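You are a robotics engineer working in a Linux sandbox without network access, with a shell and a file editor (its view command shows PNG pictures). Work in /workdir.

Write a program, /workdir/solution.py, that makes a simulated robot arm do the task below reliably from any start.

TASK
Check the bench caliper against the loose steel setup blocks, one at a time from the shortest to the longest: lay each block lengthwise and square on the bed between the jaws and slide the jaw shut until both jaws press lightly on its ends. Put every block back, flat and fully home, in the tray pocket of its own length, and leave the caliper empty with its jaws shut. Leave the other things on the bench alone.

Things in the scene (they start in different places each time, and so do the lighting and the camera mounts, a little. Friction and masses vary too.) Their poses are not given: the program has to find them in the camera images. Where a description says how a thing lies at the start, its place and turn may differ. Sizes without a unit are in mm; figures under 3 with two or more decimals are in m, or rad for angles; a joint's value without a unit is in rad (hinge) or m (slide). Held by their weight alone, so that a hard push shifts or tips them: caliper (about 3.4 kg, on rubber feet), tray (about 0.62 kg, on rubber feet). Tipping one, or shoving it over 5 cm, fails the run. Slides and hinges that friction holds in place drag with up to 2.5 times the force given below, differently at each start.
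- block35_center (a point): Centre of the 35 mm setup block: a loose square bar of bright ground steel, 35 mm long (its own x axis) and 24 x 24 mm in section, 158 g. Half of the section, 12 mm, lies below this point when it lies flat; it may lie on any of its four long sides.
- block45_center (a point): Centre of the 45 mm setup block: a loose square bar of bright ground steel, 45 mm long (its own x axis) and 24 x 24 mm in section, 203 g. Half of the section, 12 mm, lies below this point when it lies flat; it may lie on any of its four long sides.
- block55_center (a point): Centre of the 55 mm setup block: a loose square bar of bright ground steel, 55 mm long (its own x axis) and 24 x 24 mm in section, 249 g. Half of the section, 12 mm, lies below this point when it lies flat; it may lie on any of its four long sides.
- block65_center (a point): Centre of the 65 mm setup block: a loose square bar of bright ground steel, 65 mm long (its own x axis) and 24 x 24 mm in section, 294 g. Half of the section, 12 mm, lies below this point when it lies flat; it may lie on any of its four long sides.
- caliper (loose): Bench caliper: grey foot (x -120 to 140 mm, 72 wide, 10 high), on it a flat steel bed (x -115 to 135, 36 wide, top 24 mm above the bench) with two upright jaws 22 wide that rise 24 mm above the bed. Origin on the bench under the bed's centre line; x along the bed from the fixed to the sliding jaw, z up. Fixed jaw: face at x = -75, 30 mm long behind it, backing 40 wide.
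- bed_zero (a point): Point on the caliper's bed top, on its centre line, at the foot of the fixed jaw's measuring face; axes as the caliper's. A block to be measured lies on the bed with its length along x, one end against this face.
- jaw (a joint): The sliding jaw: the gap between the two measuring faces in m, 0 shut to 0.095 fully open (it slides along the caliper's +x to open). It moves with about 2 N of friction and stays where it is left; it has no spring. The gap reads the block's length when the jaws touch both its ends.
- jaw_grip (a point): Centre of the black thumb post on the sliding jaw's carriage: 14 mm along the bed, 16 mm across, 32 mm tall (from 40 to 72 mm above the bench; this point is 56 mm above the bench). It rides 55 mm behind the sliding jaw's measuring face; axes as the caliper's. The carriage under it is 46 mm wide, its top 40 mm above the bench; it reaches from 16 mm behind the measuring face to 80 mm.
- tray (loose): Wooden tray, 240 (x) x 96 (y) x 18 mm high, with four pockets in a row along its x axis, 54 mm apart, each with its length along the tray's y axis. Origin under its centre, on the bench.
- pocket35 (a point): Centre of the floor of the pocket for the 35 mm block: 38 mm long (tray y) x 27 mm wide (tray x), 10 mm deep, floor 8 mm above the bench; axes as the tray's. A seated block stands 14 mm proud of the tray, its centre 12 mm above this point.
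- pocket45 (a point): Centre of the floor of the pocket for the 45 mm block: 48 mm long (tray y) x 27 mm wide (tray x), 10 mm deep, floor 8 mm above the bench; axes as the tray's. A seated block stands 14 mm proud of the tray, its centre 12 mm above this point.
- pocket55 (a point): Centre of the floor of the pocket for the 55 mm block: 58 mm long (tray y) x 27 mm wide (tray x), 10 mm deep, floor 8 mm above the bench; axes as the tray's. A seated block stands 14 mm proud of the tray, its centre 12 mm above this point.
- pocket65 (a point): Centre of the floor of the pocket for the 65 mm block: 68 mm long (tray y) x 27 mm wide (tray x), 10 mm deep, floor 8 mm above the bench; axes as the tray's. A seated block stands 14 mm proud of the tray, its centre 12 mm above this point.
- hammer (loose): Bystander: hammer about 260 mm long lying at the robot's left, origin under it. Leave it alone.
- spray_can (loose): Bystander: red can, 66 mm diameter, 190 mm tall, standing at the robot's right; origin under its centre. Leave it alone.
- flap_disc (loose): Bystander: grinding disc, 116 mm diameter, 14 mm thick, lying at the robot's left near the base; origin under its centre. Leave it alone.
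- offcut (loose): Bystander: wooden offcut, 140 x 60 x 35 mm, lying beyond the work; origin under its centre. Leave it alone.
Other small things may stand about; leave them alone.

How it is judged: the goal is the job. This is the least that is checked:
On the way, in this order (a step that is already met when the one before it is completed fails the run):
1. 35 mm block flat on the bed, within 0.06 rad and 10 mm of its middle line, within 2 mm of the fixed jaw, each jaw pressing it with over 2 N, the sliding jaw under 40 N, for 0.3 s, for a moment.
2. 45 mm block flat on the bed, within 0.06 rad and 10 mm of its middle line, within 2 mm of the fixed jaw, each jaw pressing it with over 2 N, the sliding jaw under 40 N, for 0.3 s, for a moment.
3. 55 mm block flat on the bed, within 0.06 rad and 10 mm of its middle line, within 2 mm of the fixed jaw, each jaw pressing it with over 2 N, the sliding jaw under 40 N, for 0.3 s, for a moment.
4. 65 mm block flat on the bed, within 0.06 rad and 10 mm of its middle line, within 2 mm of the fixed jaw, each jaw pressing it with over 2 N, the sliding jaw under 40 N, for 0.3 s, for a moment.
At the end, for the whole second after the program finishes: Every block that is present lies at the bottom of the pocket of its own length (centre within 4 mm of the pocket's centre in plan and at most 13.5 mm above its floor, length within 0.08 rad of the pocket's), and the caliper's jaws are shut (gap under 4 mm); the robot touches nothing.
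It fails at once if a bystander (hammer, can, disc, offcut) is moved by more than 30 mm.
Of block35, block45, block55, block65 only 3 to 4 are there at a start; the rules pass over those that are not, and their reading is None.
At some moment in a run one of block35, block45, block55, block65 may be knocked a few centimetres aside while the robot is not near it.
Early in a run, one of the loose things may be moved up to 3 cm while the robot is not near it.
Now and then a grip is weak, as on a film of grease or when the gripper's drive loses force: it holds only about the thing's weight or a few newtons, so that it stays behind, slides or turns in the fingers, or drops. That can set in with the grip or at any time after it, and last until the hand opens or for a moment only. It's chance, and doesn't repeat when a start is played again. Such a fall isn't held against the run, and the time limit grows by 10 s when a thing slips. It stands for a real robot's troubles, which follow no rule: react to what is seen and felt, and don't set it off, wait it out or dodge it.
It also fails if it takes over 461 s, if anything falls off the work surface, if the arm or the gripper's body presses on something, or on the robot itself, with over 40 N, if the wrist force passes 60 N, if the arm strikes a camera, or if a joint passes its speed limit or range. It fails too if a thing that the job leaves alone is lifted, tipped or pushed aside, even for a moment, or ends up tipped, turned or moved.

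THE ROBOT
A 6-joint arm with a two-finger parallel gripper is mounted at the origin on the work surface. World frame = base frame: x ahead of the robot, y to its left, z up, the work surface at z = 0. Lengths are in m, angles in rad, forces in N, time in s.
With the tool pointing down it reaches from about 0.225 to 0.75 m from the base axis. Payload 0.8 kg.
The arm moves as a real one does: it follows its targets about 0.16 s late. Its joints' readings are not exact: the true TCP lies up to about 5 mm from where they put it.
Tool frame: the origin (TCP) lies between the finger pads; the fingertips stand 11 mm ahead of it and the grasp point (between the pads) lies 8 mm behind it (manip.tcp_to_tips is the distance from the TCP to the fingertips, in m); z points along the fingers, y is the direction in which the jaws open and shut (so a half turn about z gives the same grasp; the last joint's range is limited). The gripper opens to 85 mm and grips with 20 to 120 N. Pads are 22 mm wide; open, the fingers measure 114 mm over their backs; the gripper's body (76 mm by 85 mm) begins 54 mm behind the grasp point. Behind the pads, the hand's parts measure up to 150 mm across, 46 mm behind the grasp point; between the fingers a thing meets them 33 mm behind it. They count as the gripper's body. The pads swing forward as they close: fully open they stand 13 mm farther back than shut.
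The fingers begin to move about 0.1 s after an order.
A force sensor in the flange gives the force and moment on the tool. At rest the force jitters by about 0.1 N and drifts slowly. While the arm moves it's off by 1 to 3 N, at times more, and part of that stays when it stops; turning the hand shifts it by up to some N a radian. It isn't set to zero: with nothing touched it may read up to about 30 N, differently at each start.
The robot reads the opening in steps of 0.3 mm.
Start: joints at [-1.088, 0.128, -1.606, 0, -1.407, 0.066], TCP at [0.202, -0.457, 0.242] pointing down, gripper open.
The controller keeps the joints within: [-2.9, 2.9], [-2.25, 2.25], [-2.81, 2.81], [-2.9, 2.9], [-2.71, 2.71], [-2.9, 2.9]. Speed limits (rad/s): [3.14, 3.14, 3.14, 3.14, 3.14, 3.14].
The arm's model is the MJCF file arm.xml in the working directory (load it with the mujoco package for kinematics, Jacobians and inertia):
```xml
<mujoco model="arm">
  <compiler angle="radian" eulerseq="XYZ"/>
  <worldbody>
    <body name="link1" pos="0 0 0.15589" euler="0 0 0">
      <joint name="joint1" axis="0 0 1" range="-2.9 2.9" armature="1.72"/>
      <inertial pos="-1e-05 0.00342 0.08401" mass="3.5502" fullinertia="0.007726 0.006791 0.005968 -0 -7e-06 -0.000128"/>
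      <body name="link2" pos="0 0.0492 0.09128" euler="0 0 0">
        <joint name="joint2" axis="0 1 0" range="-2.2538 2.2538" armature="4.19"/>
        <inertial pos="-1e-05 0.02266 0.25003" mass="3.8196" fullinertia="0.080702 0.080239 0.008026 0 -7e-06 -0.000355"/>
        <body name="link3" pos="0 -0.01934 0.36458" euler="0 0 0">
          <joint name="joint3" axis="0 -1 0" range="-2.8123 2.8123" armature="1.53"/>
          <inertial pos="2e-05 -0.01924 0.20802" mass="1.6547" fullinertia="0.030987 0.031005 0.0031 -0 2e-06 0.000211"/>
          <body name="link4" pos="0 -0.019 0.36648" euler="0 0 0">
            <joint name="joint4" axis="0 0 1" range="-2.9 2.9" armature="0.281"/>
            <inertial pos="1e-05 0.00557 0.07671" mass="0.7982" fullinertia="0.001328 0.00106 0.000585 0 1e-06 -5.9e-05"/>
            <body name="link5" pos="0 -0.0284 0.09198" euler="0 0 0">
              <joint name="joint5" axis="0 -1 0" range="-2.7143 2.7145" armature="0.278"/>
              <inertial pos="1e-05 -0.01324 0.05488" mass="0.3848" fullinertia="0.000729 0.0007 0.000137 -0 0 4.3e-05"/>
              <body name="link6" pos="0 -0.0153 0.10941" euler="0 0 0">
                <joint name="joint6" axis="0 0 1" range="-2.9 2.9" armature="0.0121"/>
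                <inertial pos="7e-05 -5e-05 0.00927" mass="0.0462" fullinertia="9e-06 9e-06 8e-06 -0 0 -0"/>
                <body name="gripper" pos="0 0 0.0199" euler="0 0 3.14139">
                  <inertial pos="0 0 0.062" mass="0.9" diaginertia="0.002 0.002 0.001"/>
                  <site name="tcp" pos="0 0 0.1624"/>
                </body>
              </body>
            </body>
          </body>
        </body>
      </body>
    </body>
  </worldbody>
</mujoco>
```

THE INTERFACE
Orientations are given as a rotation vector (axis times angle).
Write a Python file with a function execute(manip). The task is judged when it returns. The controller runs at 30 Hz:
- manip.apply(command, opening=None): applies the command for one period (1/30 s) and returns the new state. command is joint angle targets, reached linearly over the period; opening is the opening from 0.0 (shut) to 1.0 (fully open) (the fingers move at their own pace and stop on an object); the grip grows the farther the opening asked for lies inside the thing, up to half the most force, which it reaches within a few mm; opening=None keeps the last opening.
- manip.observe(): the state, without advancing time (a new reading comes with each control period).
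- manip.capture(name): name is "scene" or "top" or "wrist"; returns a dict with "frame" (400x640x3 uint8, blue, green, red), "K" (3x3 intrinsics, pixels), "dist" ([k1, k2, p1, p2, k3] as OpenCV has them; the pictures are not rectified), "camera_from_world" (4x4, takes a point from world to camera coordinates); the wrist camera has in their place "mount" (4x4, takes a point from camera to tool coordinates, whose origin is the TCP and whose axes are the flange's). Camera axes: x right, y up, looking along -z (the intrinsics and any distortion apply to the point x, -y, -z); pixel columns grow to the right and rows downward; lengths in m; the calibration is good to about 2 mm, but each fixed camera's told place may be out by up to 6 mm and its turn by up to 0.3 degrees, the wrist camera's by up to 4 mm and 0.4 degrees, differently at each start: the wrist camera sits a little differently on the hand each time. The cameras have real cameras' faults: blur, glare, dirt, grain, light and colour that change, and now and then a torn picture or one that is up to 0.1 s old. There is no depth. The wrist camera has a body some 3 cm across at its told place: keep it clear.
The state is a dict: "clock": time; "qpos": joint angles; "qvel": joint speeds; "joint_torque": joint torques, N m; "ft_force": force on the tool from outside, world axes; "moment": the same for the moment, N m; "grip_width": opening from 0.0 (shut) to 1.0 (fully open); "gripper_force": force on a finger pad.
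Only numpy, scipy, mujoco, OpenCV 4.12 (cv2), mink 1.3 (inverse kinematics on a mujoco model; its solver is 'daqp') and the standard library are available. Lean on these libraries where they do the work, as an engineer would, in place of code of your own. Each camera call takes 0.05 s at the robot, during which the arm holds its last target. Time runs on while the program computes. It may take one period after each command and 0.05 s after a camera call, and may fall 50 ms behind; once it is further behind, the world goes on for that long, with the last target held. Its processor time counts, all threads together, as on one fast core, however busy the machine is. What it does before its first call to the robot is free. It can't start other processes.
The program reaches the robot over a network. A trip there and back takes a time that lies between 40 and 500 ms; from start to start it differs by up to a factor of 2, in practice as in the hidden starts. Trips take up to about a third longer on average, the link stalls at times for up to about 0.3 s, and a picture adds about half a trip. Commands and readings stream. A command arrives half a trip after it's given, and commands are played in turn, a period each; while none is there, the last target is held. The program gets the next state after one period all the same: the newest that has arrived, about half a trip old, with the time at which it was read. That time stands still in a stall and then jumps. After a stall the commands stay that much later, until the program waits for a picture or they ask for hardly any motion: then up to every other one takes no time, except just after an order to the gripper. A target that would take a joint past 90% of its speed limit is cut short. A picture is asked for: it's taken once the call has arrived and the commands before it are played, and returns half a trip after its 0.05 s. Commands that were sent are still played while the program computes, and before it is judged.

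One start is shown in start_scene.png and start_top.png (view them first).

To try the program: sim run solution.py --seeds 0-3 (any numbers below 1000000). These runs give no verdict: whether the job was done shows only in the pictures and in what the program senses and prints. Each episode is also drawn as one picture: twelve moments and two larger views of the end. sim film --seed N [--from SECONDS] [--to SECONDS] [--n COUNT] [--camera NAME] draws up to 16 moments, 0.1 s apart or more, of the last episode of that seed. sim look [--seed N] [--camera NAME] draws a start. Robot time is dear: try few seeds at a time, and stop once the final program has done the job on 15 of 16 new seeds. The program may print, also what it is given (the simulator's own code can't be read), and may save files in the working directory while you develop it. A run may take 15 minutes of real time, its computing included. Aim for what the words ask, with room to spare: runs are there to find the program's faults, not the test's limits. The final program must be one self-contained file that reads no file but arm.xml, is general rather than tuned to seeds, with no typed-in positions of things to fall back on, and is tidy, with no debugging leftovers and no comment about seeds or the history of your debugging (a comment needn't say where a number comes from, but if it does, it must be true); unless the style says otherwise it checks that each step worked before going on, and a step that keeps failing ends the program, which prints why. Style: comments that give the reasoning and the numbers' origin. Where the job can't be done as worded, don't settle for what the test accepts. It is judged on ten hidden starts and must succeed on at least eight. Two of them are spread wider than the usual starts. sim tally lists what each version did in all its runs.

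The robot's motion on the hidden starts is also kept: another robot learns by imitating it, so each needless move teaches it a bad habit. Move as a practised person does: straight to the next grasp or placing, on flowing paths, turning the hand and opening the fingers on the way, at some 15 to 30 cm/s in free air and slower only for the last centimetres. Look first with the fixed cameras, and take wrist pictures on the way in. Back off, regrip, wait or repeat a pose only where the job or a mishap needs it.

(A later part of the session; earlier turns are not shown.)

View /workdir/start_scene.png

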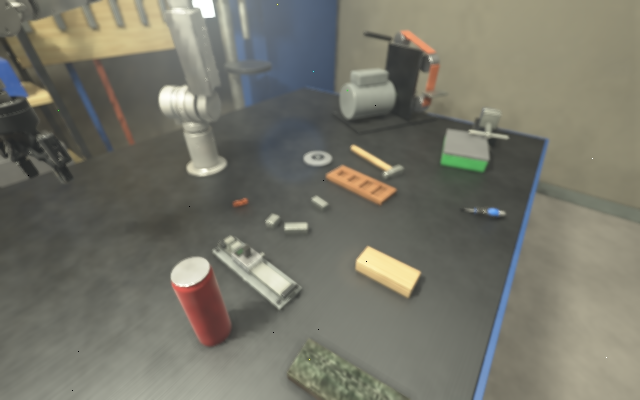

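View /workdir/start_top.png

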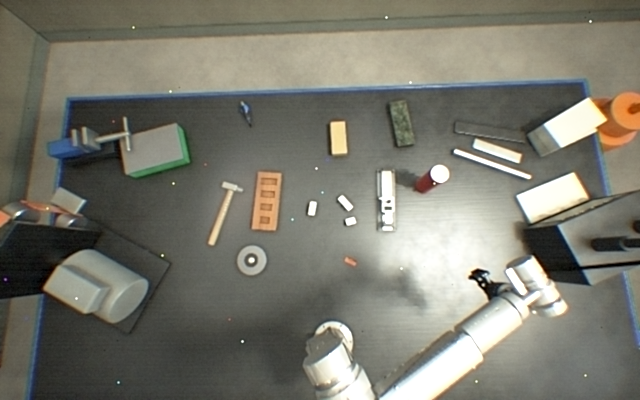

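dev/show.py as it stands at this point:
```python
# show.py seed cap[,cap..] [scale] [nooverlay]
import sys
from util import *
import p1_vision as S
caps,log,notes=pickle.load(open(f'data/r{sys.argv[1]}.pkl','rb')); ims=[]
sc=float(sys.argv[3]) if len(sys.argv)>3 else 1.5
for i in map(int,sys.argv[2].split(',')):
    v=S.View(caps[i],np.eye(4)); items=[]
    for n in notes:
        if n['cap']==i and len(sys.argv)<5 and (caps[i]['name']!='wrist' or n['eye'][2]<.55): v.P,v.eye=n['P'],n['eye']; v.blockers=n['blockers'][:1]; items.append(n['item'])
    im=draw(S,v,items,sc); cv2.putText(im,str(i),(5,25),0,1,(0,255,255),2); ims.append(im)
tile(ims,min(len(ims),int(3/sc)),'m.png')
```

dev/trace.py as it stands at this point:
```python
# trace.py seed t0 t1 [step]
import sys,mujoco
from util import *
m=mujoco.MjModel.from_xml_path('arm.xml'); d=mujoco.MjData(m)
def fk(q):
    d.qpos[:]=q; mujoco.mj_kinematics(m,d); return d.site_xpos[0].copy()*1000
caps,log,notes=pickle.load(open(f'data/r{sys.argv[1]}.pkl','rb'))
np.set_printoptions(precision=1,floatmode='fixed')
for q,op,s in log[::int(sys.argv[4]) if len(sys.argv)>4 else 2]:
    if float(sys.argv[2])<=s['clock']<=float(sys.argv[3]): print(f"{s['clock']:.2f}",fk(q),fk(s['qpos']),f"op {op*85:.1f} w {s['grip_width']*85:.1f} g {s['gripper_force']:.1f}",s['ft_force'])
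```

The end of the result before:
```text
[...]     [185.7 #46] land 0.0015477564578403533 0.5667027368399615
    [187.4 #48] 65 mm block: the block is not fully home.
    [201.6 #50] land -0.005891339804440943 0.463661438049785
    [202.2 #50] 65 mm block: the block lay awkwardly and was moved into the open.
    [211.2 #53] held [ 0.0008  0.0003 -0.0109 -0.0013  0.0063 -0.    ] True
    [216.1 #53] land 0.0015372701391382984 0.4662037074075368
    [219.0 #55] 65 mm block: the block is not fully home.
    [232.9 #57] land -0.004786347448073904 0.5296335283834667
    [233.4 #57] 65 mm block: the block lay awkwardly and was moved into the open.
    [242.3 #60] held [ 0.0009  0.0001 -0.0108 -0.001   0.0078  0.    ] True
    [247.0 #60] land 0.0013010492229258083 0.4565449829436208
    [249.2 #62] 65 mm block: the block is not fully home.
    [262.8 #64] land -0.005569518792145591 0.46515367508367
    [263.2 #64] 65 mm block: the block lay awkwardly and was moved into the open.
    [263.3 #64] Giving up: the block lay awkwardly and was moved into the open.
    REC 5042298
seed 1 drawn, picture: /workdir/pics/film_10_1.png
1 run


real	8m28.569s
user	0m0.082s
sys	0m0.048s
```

```bash
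cd /workdir; python dev/show.py 1 6,7,8,17,18,19,24,47 ; cp m.png m2.png; python dev/show.py 1 9,10,11,12,13,14,49,50 1.5 no; python dev/trace.py 1 29.7 31.6 2; echo; python dev/trace.py 1 38.5 40.2 2;  echo; python dev/trace.py 1 23.5 28 3; echo; python dev/trace.py 1 96 98.6 2
```

View /workdir/m2.png

View /workdir/m.png

```text
29.84 [589.8 181.4  44.3] [589.8 181.4  44.2] op 20.0 w 39.9 g 0.0 [ 2.8 -7.1 -4.6]
29.88 [589.8 181.4  44.3] [589.8 181.4  44.2] op 20.0 w 39.9 g 0.0 [ 2.9 -6.5 -4.7]
29.98 [589.8 181.4  44.3] [589.7 181.4  44.2] op 20.0 w 39.9 g 0.0 [ 3.0 -7.0 -4.9]
30.06 [589.8 181.4  44.3] [589.7 181.4  44.2] op 20.0 w 39.9 g 0.0 [ 3.1 -6.9 -4.5]
30.12 [589.8 181.4  44.3] [589.7 181.4  44.2] op 20.0 w 39.9 g 0.0 [ 3.1 -6.8 -4.5]
30.18 [589.8 181.4  44.3] [589.7 181.4  44.2] op 20.0 w 39.9 g 0.0 [ 2.7 -6.8 -5.1]
30.25 [589.8 181.4  44.3] [589.7 181.4  44.2] op 20.0 w 34.2 g 0.0 [ 2.8 -6.8 -4.7]
30.32 [589.8 181.4  44.3] [589.8 181.4  44.3] op 20.0 w 23.2 g 22.7 [  3.0 -12.2   7.2]
30.38 [589.8 181.4  44.4] [590.0 181.4  44.5] op 20.0 w 22.4 g 61.2 [ 2.7 -6.8 -2.1]
30.45 [590.0 181.5  45.8] [590.0 181.4  44.5] op 20.0 w 22.4 g 61.2 [ 2.8 -6.7 -2.4]
30.51 [590.6 181.6  50.7] [590.0 181.4  44.5] op 20.0 w 22.4 g 61.2 [ 3.0 -6.9 -2.3]
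30.57 [591.7 181.8  59.8] [590.0 181.4  44.5] op 20.0 w 22.7 g 48.2 [ 4.1 -6.6 -5.6]
30.64 [593.2 182.1  72.0] [589.8 181.4  44.3] op 20.0 w 23.7 g 4.3 [ 3.2 -6.7 -4.3]
30.71 [594.8 182.3  85.0] [589.8 181.4  44.3] op 20.0 w 23.7 g 3.5 [ 3.3 -6.5 -4.6]
30.79 [595.7 181.2  96.3] [589.8 181.4  44.3] op 20.0 w 23.7 g 3.3 [ 3.3 -6.7 -4.7]
30.86 [595.2 177.2 103.6] [589.4 181.2  44.8] op 20.0 w 23.7 g 3.2 [ 3.2 -6.6 -5.6]
30.91 [592.9 169.2 106.7] [589.0 181.1  47.1] op 20.0 w 23.7 g 3.0 [ 3.5 -6.8 -6.4]
30.99 [588.8 157.2 106.8] [590.0 181.4  55.7] op 20.0 w 23.7 g 1.9 [ 3.6 -8.1 -6.5]
31.06 [583.6 141.9 106.0] [591.8 182.1  66.5] op 20.0 w 20.3 g 0.0 [ 2.7 -6.3 -6.0]
31.11 [579.0 128.8 105.3] [593.3 182.6  75.5] op 20.0 w 20.1 g 0.0 [ 3.5 -6.4 -5.9]
31.18 [576.2 120.3 104.9] [594.9 182.1  88.3] op 20.0 w 20.1 g 0.0 [ 3.5 -5.5 -4.8]
31.23 [575.0 117.0 104.7] [595.3 180.2  95.3] op 20.0 w 20.1 g 0.0 [ 3.1 -5.4 -3.9]
31.32 [575.0 117.0 104.7] [594.5 173.4 103.1] op 40.0 w 20.1 g 0.0 [ 3.1 -5.3 -4.5]
31.37 [575.0 117.0 104.7] [592.6 166.6 105.5] op 40.0 w 20.1 g 0.0 [ 3.6 -4.7 -2.7]
31.46 [575.0 117.0 104.7] [586.8 149.9 106.7] op 40.0 w 20.1 g 0.0 [ 2.9 -6.2 -4.2]
31.50 [575.0 117.0 104.7] [584.1 142.0 106.7] op 40.0 w 20.1 g 0.0 [ 2.1 -6.2 -3.9]
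31.59 [575.0 117.0 104.7] [579.2 128.0 106.5] op 40.0 w 20.1 g 0.0 [ 2.9 -6.6 -5.8]

38.50 [592.2 183.2  52.7] [592.2 183.2  56.6] op 40.0 w 39.9 g 0.0 [ 3.4 -7.3 -4.8]
38.53 [592.2 183.2  52.6] [592.2 183.2  56.3] op 40.0 w 39.9 g 0.0 [ 3.5 -7.0 -4.7]
38.62 [592.2 183.2  52.6] [592.2 183.2  55.5] op 20.0 w 39.9 g 0.0 [ 3.5 -7.0 -4.8]
38.70 [592.2 183.2  52.6] [592.2 183.2  54.8] op 20.0 w 39.9 g 0.0 [ 3.1 -6.8 -4.2]
38.77 [592.2 183.2  52.6] [592.2 183.2  54.2] op 20.0 w 39.9 g 0.0 [ 3.3 -6.7 -3.9]
38.83 [592.2 183.2  52.6] [592.2 183.2  53.6] op 20.0 w 39.9 g 0.0 [ 3.3 -6.8 -4.4]
38.88 [592.2 183.2  52.6] [592.1 183.1  53.3] op 20.0 w 39.9 g 0.0 [ 3.3 -6.9 -4.7]
38.97 [592.2 183.2  52.6] [592.1 183.1  52.8] op 20.0 w 39.9 g 0.0 [ 3.3 -7.1 -4.5]
39.03 [592.2 183.2  52.6] [592.1 183.1  52.7] op 20.0 w 31.8 g 0.0 [ 3.2 -6.6 -4.6]
39.11 [592.2 183.2  52.6] [592.3 183.2  52.9] op 20.0 w 21.6 g 58.2 [ 2.7 -6.1  3.7]
39.17 [592.2 183.2  53.1] [592.4 183.2  53.0] op 20.0 w 21.6 g 58.6 [ 2.1 -6.3  2.0]
39.23 [592.2 183.2  56.3] [592.4 183.2  53.0] op 20.0 w 21.6 g 58.6 [ 2.0 -6.4  1.7]
39.30 [592.2 183.2  63.6] [592.4 183.2  53.0] op 20.0 w 21.6 g 58.6 [ 1.9 -6.4  2.3]
39.36 [592.2 183.2  74.5] [592.3 183.1  52.8] op 20.0 w 23.2 g 15.8 [ 3.2 -6.5 -4.9]
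39.44 [592.2 183.1  86.7] [592.3 183.1  52.7] op 20.0 w 23.7 g 4.3 [ 3.3 -6.4 -4.2]
39.51 [592.4 182.0  97.5] [592.3 183.1  52.7] op 20.0 w 23.7 g 4.1 [ 3.3 -6.7 -4.2]
39.57 [593.2 178.2 104.6] [592.2 183.1  52.7] op 20.0 w 23.7 g 4.0 [ 3.4 -6.3 -4.7]
39.62 [594.7 170.6 107.7] [591.6 182.9  53.4] op 20.0 w 23.7 g 3.9 [ 3.5 -6.6 -5.4]
39.70 [597.1 158.8 108.1] [590.6 182.5  58.0] op 20.0 w 23.7 g 2.2 [ 2.6 -6.1 -6.1]
39.77 [600.3 143.3 108.1] [590.9 182.6  66.5] op 20.0 w 20.1 g 0.0 [ 3.6 -6.4 -5.1]
39.83 [603.0 130.0 108.1] [591.7 182.8  77.6] op 20.0 w 20.1 g 0.0 [ 1.9 -6.5 -5.2]
39.85 [604.8 121.4 108.1] [591.9 182.8  80.5] op 20.0 w 20.1 g 0.0 [ 1.8 -6.7 -4.8]
39.97 [605.5 118.1 108.1] [593.6 180.1  98.0] op 20.0 w 20.1 g 0.0 [ 3.1 -6.4 -4.8]
40.03 [605.5 118.1 108.1] [594.8 174.8 103.7] op 40.0 w 20.1 g 0.0 [ 4.1 -7.0 -5.0]
40.10 [605.5 118.1 108.1] [596.5 166.2 106.4] op 40.0 w 20.1 g 0.0 [ 2.1 -6.9 -5.0]
40.17 [605.5 118.1 108.1] [598.3 157.8 107.7] op 40.0 w 20.1 g 0.0 [ 2.2 -5.8 -4.7]

23.51 [671.9 196.9  62.8] [671.5 195.8  63.7] op 12.0 w 14.3 g 61.0 [ 0.6 -9.5 -1.8]
23.62 [670.2 196.6  62.8] [671.5 195.8  63.7] op 12.0 w 14.3 g 61.1 [ -0.6 -10.0   0.0]
23.73 [663.6 195.3  62.7] [671.7 195.9  63.7] op 12.0 w 14.3 g 61.1 [ -0.6 -10.3  -0.1]
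23.82 [662.0 195.0  62.7] [671.7 195.9  63.7] op 12.0 w 14.3 g 61.1 [ -0.0 -10.5   0.1]
23.90 [661.3 194.9  62.7] [671.7 195.9  63.7] op 12.0 w 14.3 g 61.1 [ -0.4 -10.5   0.1]
24.02 [660.5 194.7  62.7] [671.6 195.8  63.7] op 12.0 w 14.3 g 61.0 [ 7.4 -7.7 -2.4]
24.12 [659.7 194.6  62.7] [669.0 195.4  63.7] op 12.0 w 14.3 g 60.9 [ 8.4 -7.3 -2.4]
24.22 [659.0 194.5  62.7] [665.0 194.7  63.7] op 12.0 w 14.3 g 61.0 [ 8.0 -7.6 -1.9]
24.32 [658.8 194.4  62.7] [663.5 194.4  63.7] op 12.0 w 14.3 g 61.0 [ 8.3 -8.8 -1.8]
24.42 [658.8 194.4  62.7] [662.6 194.2  63.7] op 12.0 w 14.3 g 61.0 [ 8.2 -8.0 -1.7]
24.52 [658.8 194.4  62.7] [661.8 194.1  63.7] op 12.0 w 14.3 g 61.0 [ 8.6 -7.8 -2.0]
24.62 [658.8 194.4  62.7] [661.1 194.0  63.7] op 12.0 w 14.3 g 61.0 [ 8.4 -8.1 -1.8]
24.69 [658.8 194.4  62.7] [660.7 193.9  63.7] op 12.0 w 14.3 g 61.0 [ 8.5 -8.0 -1.7]
24.78 [658.8 194.4  62.7] [660.5 193.9  63.7] op 12.0 w 14.3 g 61.0 [ 8.4 -7.7 -1.7]
24.93 [658.3 194.3  62.7] [660.4 193.8  63.7] op 12.0 w 14.3 g 61.0 [ 8.2 -8.0 -1.6]
25.01 [657.2 194.1  62.7] [660.4 193.8  63.7] op 12.0 w 14.3 g 61.0 [ 8.8 -8.3 -1.3]
25.12 [657.2 194.1  62.7] [660.4 193.8  63.7] op 12.0 w 14.3 g 61.0 [ 8.3 -8.3 -1.4]
25.23 [657.2 194.1  62.7] [660.4 193.8  63.7] op 12.0 w 14.3 g 61.0 [ 8.3 -8.1 -1.3]
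25.31 [657.2 194.1  62.7] [660.0 193.8  63.7] op 12.0 w 14.3 g 61.0 [ 8.9 -8.3 -1.2]
25.43 [657.2 194.1  62.7] [659.6 193.7  63.8] op 12.0 w 14.3 g 60.9 [10.5 -7.6 -2.6]
25.52 [657.2 194.1  62.7] [659.6 193.7  63.8] op 12.0 w 14.3 g 60.9 [11.3 -7.6 -3.1]
25.62 [657.1 194.1  62.7] [659.6 193.7  63.8] op 12.0 w 14.3 g 60.9 [11.4 -7.3 -3.3]
25.71 [656.2 193.9  62.7] [659.6 193.7  63.8] op 12.0 w 14.3 g 60.8 [11.7 -7.4 -3.2]
25.81 [656.1 193.9  62.7] [659.6 193.7  63.8] op 12.0 w 14.3 g 60.8 [11.3 -7.4 -3.1]
25.91 [656.1 193.9  62.7] [659.6 193.7  63.8] op 12.0 w 14.3 g 60.8 [11.6 -7.5 -3.4]
26.02 [656.1 193.9  62.7] [659.6 193.7  63.8] op 12.0 w 14.3 g 60.8 [12.5 -7.2 -4.0]
26.11 [656.1 193.9  62.7] [659.6 193.7  63.8] op 12.0 w 14.3 g 60.6 [14.1 -7.1 -4.8]
26.22 [656.1 193.9  62.7] [659.6 193.7  63.8] op 12.0 w 14.3 g 60.6 [15.1 -6.7 -5.4]
26.32 [656.1 193.9  62.7] [659.6 193.7  63.8] op 12.0 w 14.3 g 60.6 [15.5 -6.5 -5.4]
26.42 [656.1 193.9  62.7] [659.6 193.7  63.8] op 12.0 w 14.3 g 60.6 [15.1 -6.7 -5.6]
26.52 [656.1 193.9  62.7] [659.6 193.7  63.8] op 12.0 w 14.3 g 60.6 [15.1 -6.4 -5.6]
26.62 [656.1 193.9  62.7] [659.6 193.7  63.8] op 12.0 w 14.3 g 60.6 [15.2 -6.5 -5.5]
26.71 [656.5 194.0  62.7] [659.6 193.7  63.8] op 12.0 w 14.3 g 60.6 [15.0 -6.8 -5.6]
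26.80 [661.0 194.8  62.7] [659.6 193.7  63.8] op 12.0 w 14.3 g 60.6 [15.1 -6.8 -5.4]
26.80 [668.7 196.3  62.8] [659.6 193.7  63.8] op 12.0 w 14.3 g 60.6 [15.1 -6.8 -5.4]
27.01 [676.6 197.8  62.8] [659.6 193.7  63.8] op 12.0 w 14.3 g 60.6 [15.2 -6.5 -5.5]
27.12 [682.3 198.8  62.9] [659.6 193.7  63.8] op 12.0 w 14.3 g 60.6 [15.2 -6.9 -5.7]
27.21 [683.4 199.0  62.9] [659.6 193.7  63.8] op 12.0 w 14.3 g 60.5 [12.5 -7.8 -5.7]
27.32 [683.4 199.0  62.9] [659.7 193.7  63.7] op 12.0 w 14.3 g 61.4 [  0.2 -11.2   1.4]
27.42 [683.4 199.0  62.9] [664.0 194.6  63.6] op 40.0 w 14.3 g 61.6 [ -1.0 -13.4   2.8]
27.52 [683.4 199.0  62.9] [672.1 196.0  63.6] op 40.0 w 14.3 g 61.6 [ -1.2 -13.6   2.9]
27.62 [683.4 199.0  62.9] [678.1 197.1  63.6] op 40.0 w 14.3 g 61.6 [  0.0 -13.0   3.2]
27.70 [683.4 199.0  62.9] [680.6 197.5  63.6] op 40.0 w 14.3 g 61.6 [  0.0 -13.2   3.2]
27.82 [683.4 199.0  62.9] [681.6 199.1  62.3] op 40.0 w 25.3 g 0.0 [ 2.6 -6.6 -4.5]
27.91 [682.1 198.8  62.9] [681.8 199.6  61.7] op 40.0 w 37.6 g 0.0 [ 3.0 -6.6 -5.3]

96.03 [681.7 198.8  62.5] [675.1 197.4  63.4] op 12.0 w 39.9 g 0.0 [ 4.1 -6.4 -5.8]
96.08 [681.7 198.8  62.5] [678.5 198.0  63.1] op 12.0 w 39.9 g 0.0 [ 3.4 -6.8 -4.4]
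96.15 [681.7 198.8  62.5] [680.2 198.4  63.0] op 12.0 w 37.6 g 0.0 [ 2.9 -6.9 -4.7]
96.22 [681.7 198.8  62.5] [680.9 198.6  63.0] op 12.0 w 26.9 g 0.0 [ 2.4 -7.7 -5.3]
96.28 [681.7 198.8  62.5] [681.2 198.6  63.1] op 12.0 w 18.0 g 0.6 [ 2.4 -6.9 -4.6]
96.37 [681.7 198.8  62.5] [681.4 197.7  63.4] op 12.0 w 14.3 g 60.8 [  1.1 -10.4  -2.3]
96.42 [681.7 198.8  62.5] [681.4 197.7  63.4] op 12.0 w 14.3 g 60.9 [ 0.5 -9.6 -1.8]
96.50 [681.4 198.7  62.5] [681.4 197.7  63.4] op 12.0 w 14.3 g 60.9 [-0.5 -9.8 -0.7]
96.56 [678.5 198.2  62.5] [681.4 197.7  63.4] op 12.0 w 14.3 g 61.0 [ -1.0 -10.0   0.2]
96.62 [673.4 197.2  62.5] [681.5 197.7  63.3] op 12.0 w 14.3 g 61.0 [ -1.2 -10.0   0.6]
96.69 [669.1 196.4  62.4] [681.6 197.7  63.4] op 12.0 w 14.3 g 61.0 [ -1.1 -10.4   0.7]
96.76 [667.7 196.2  62.4] [681.6 197.7  63.4] op 12.0 w 14.3 g 61.0 [ -1.0 -10.3   0.4]
96.80 [667.2 196.1  62.4] [681.6 197.7  63.3] op 12.0 w 14.3 g 61.0 [ -1.5 -10.7   0.8]
96.89 [666.7 196.0  62.4] [681.5 197.7  63.4] op 12.0 w 14.3 g 61.1 [ 3.6 -8.9  0.2]
96.95 [666.2 195.9  62.4] [681.1 197.6  63.4] op 12.0 w 14.3 g 60.9 [ 8.2 -7.5 -2.3]
97.03 [665.7 195.8  62.4] [677.3 196.9  63.4] op 12.0 w 14.3 g 60.9 [ 6.9 -7.3 -1.8]
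97.09 [665.2 195.7  62.4] [673.7 196.3  63.4] op 12.0 w 14.3 g 60.9 [ 7.5 -7.4 -2.5]
97.15 [664.6 195.6  62.4] [671.6 195.9  63.4] op 12.0 w 14.3 g 60.9 [ 8.7 -8.5 -2.1]
97.22 [664.2 195.5  62.4] [670.0 195.7  63.4] op 12.0 w 14.3 g 60.9 [ 8.7 -9.2 -2.4]
97.28 [664.2 195.5  62.4] [669.5 195.6  63.5] op 12.0 w 14.3 g 60.7 [11.1 -9.1 -3.7]
97.33 [664.2 195.5  62.4] [669.5 195.6  63.5] op 12.0 w 14.3 g 60.6 [12.4 -7.9 -4.4]
97.43 [664.2 195.5  62.4] [669.5 195.6  63.5] op 12.0 w 14.3 g 60.4 [15.9 -6.9 -5.8]
97.50 [664.4 195.5  62.4] [669.5 195.5  63.5] op 12.0 w 14.3 g 60.3 [17.5 -6.3 -6.5]
97.56 [665.5 195.7  62.4] [669.3 195.5  63.5] op 12.0 w 14.3 g 60.3 [17.1 -6.1 -5.8]
97.62 [666.3 195.9  62.4] [668.6 195.5  63.5] op 12.0 w 14.3 g 60.4 [16.5 -6.4 -5.8]
97.70 [666.4 195.9  62.4] [668.2 195.5  63.5] op 12.0 w 14.3 g 60.4 [16.2 -6.7 -6.0]
97.75 [666.4 195.9  62.4] [668.2 195.5  63.5] op 12.0 w 14.3 g 60.4 [16.4 -6.4 -6.1]
97.83 [666.4 195.9  62.4] [668.2 195.5  63.5] op 12.0 w 14.3 g 60.4 [16.4 -6.5 -6.2]
97.89 [666.4 195.9  62.4] [668.2 195.5  63.5] op 12.0 w 14.3 g 60.3 [16.4 -6.3 -6.8]
97.97 [666.4 195.9  62.4] [668.2 195.5  63.5] op 12.0 w 14.3 g 60.4 [13.9 -7.0 -5.8]
98.02 [666.4 195.9  62.4] [668.2 195.5  63.5] op 12.0 w 14.3 g 60.5 [12.3 -7.5 -4.8]
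98.10 [666.4 195.9  62.4] [668.2 195.5  63.5] op 40.0 w 14.3 g 60.6 [11.2 -8.2 -4.0]
98.15 [666.4 195.9  62.4] [668.2 195.5  63.5] op 40.0 w 14.3 g 60.7 [10.7 -8.4 -3.7]
98.21 [666.4 195.9  62.4] [668.2 195.5  63.5] op 40.0 w 14.3 g 60.7 [10.4 -8.5 -3.4]
98.29 [666.4 195.9  62.4] [668.2 195.5  63.5] op 40.0 w 14.3 g 60.7 [10.3 -8.5 -3.6]
98.36 [666.4 195.9  62.4] [668.2 195.5  63.5] op 40.0 w 14.3 g 60.7 [10.7 -8.4 -3.5]
98.43 [666.4 195.9  62.4] [667.9 195.5  63.2] op 40.0 w 17.0 g 0.0 [ 1.0 -7.9 -4.4]
98.49 [666.4 195.9  62.5] [666.1 196.0  62.7] op 40.0 w 25.3 g 0.0 [ 2.6 -7.4 -4.7]
98.56 [666.4 195.9  64.2] [665.6 196.4  62.3] op 40.0 w 35.2 g 0.0 [ 3.6 -6.8 -4.8]
```

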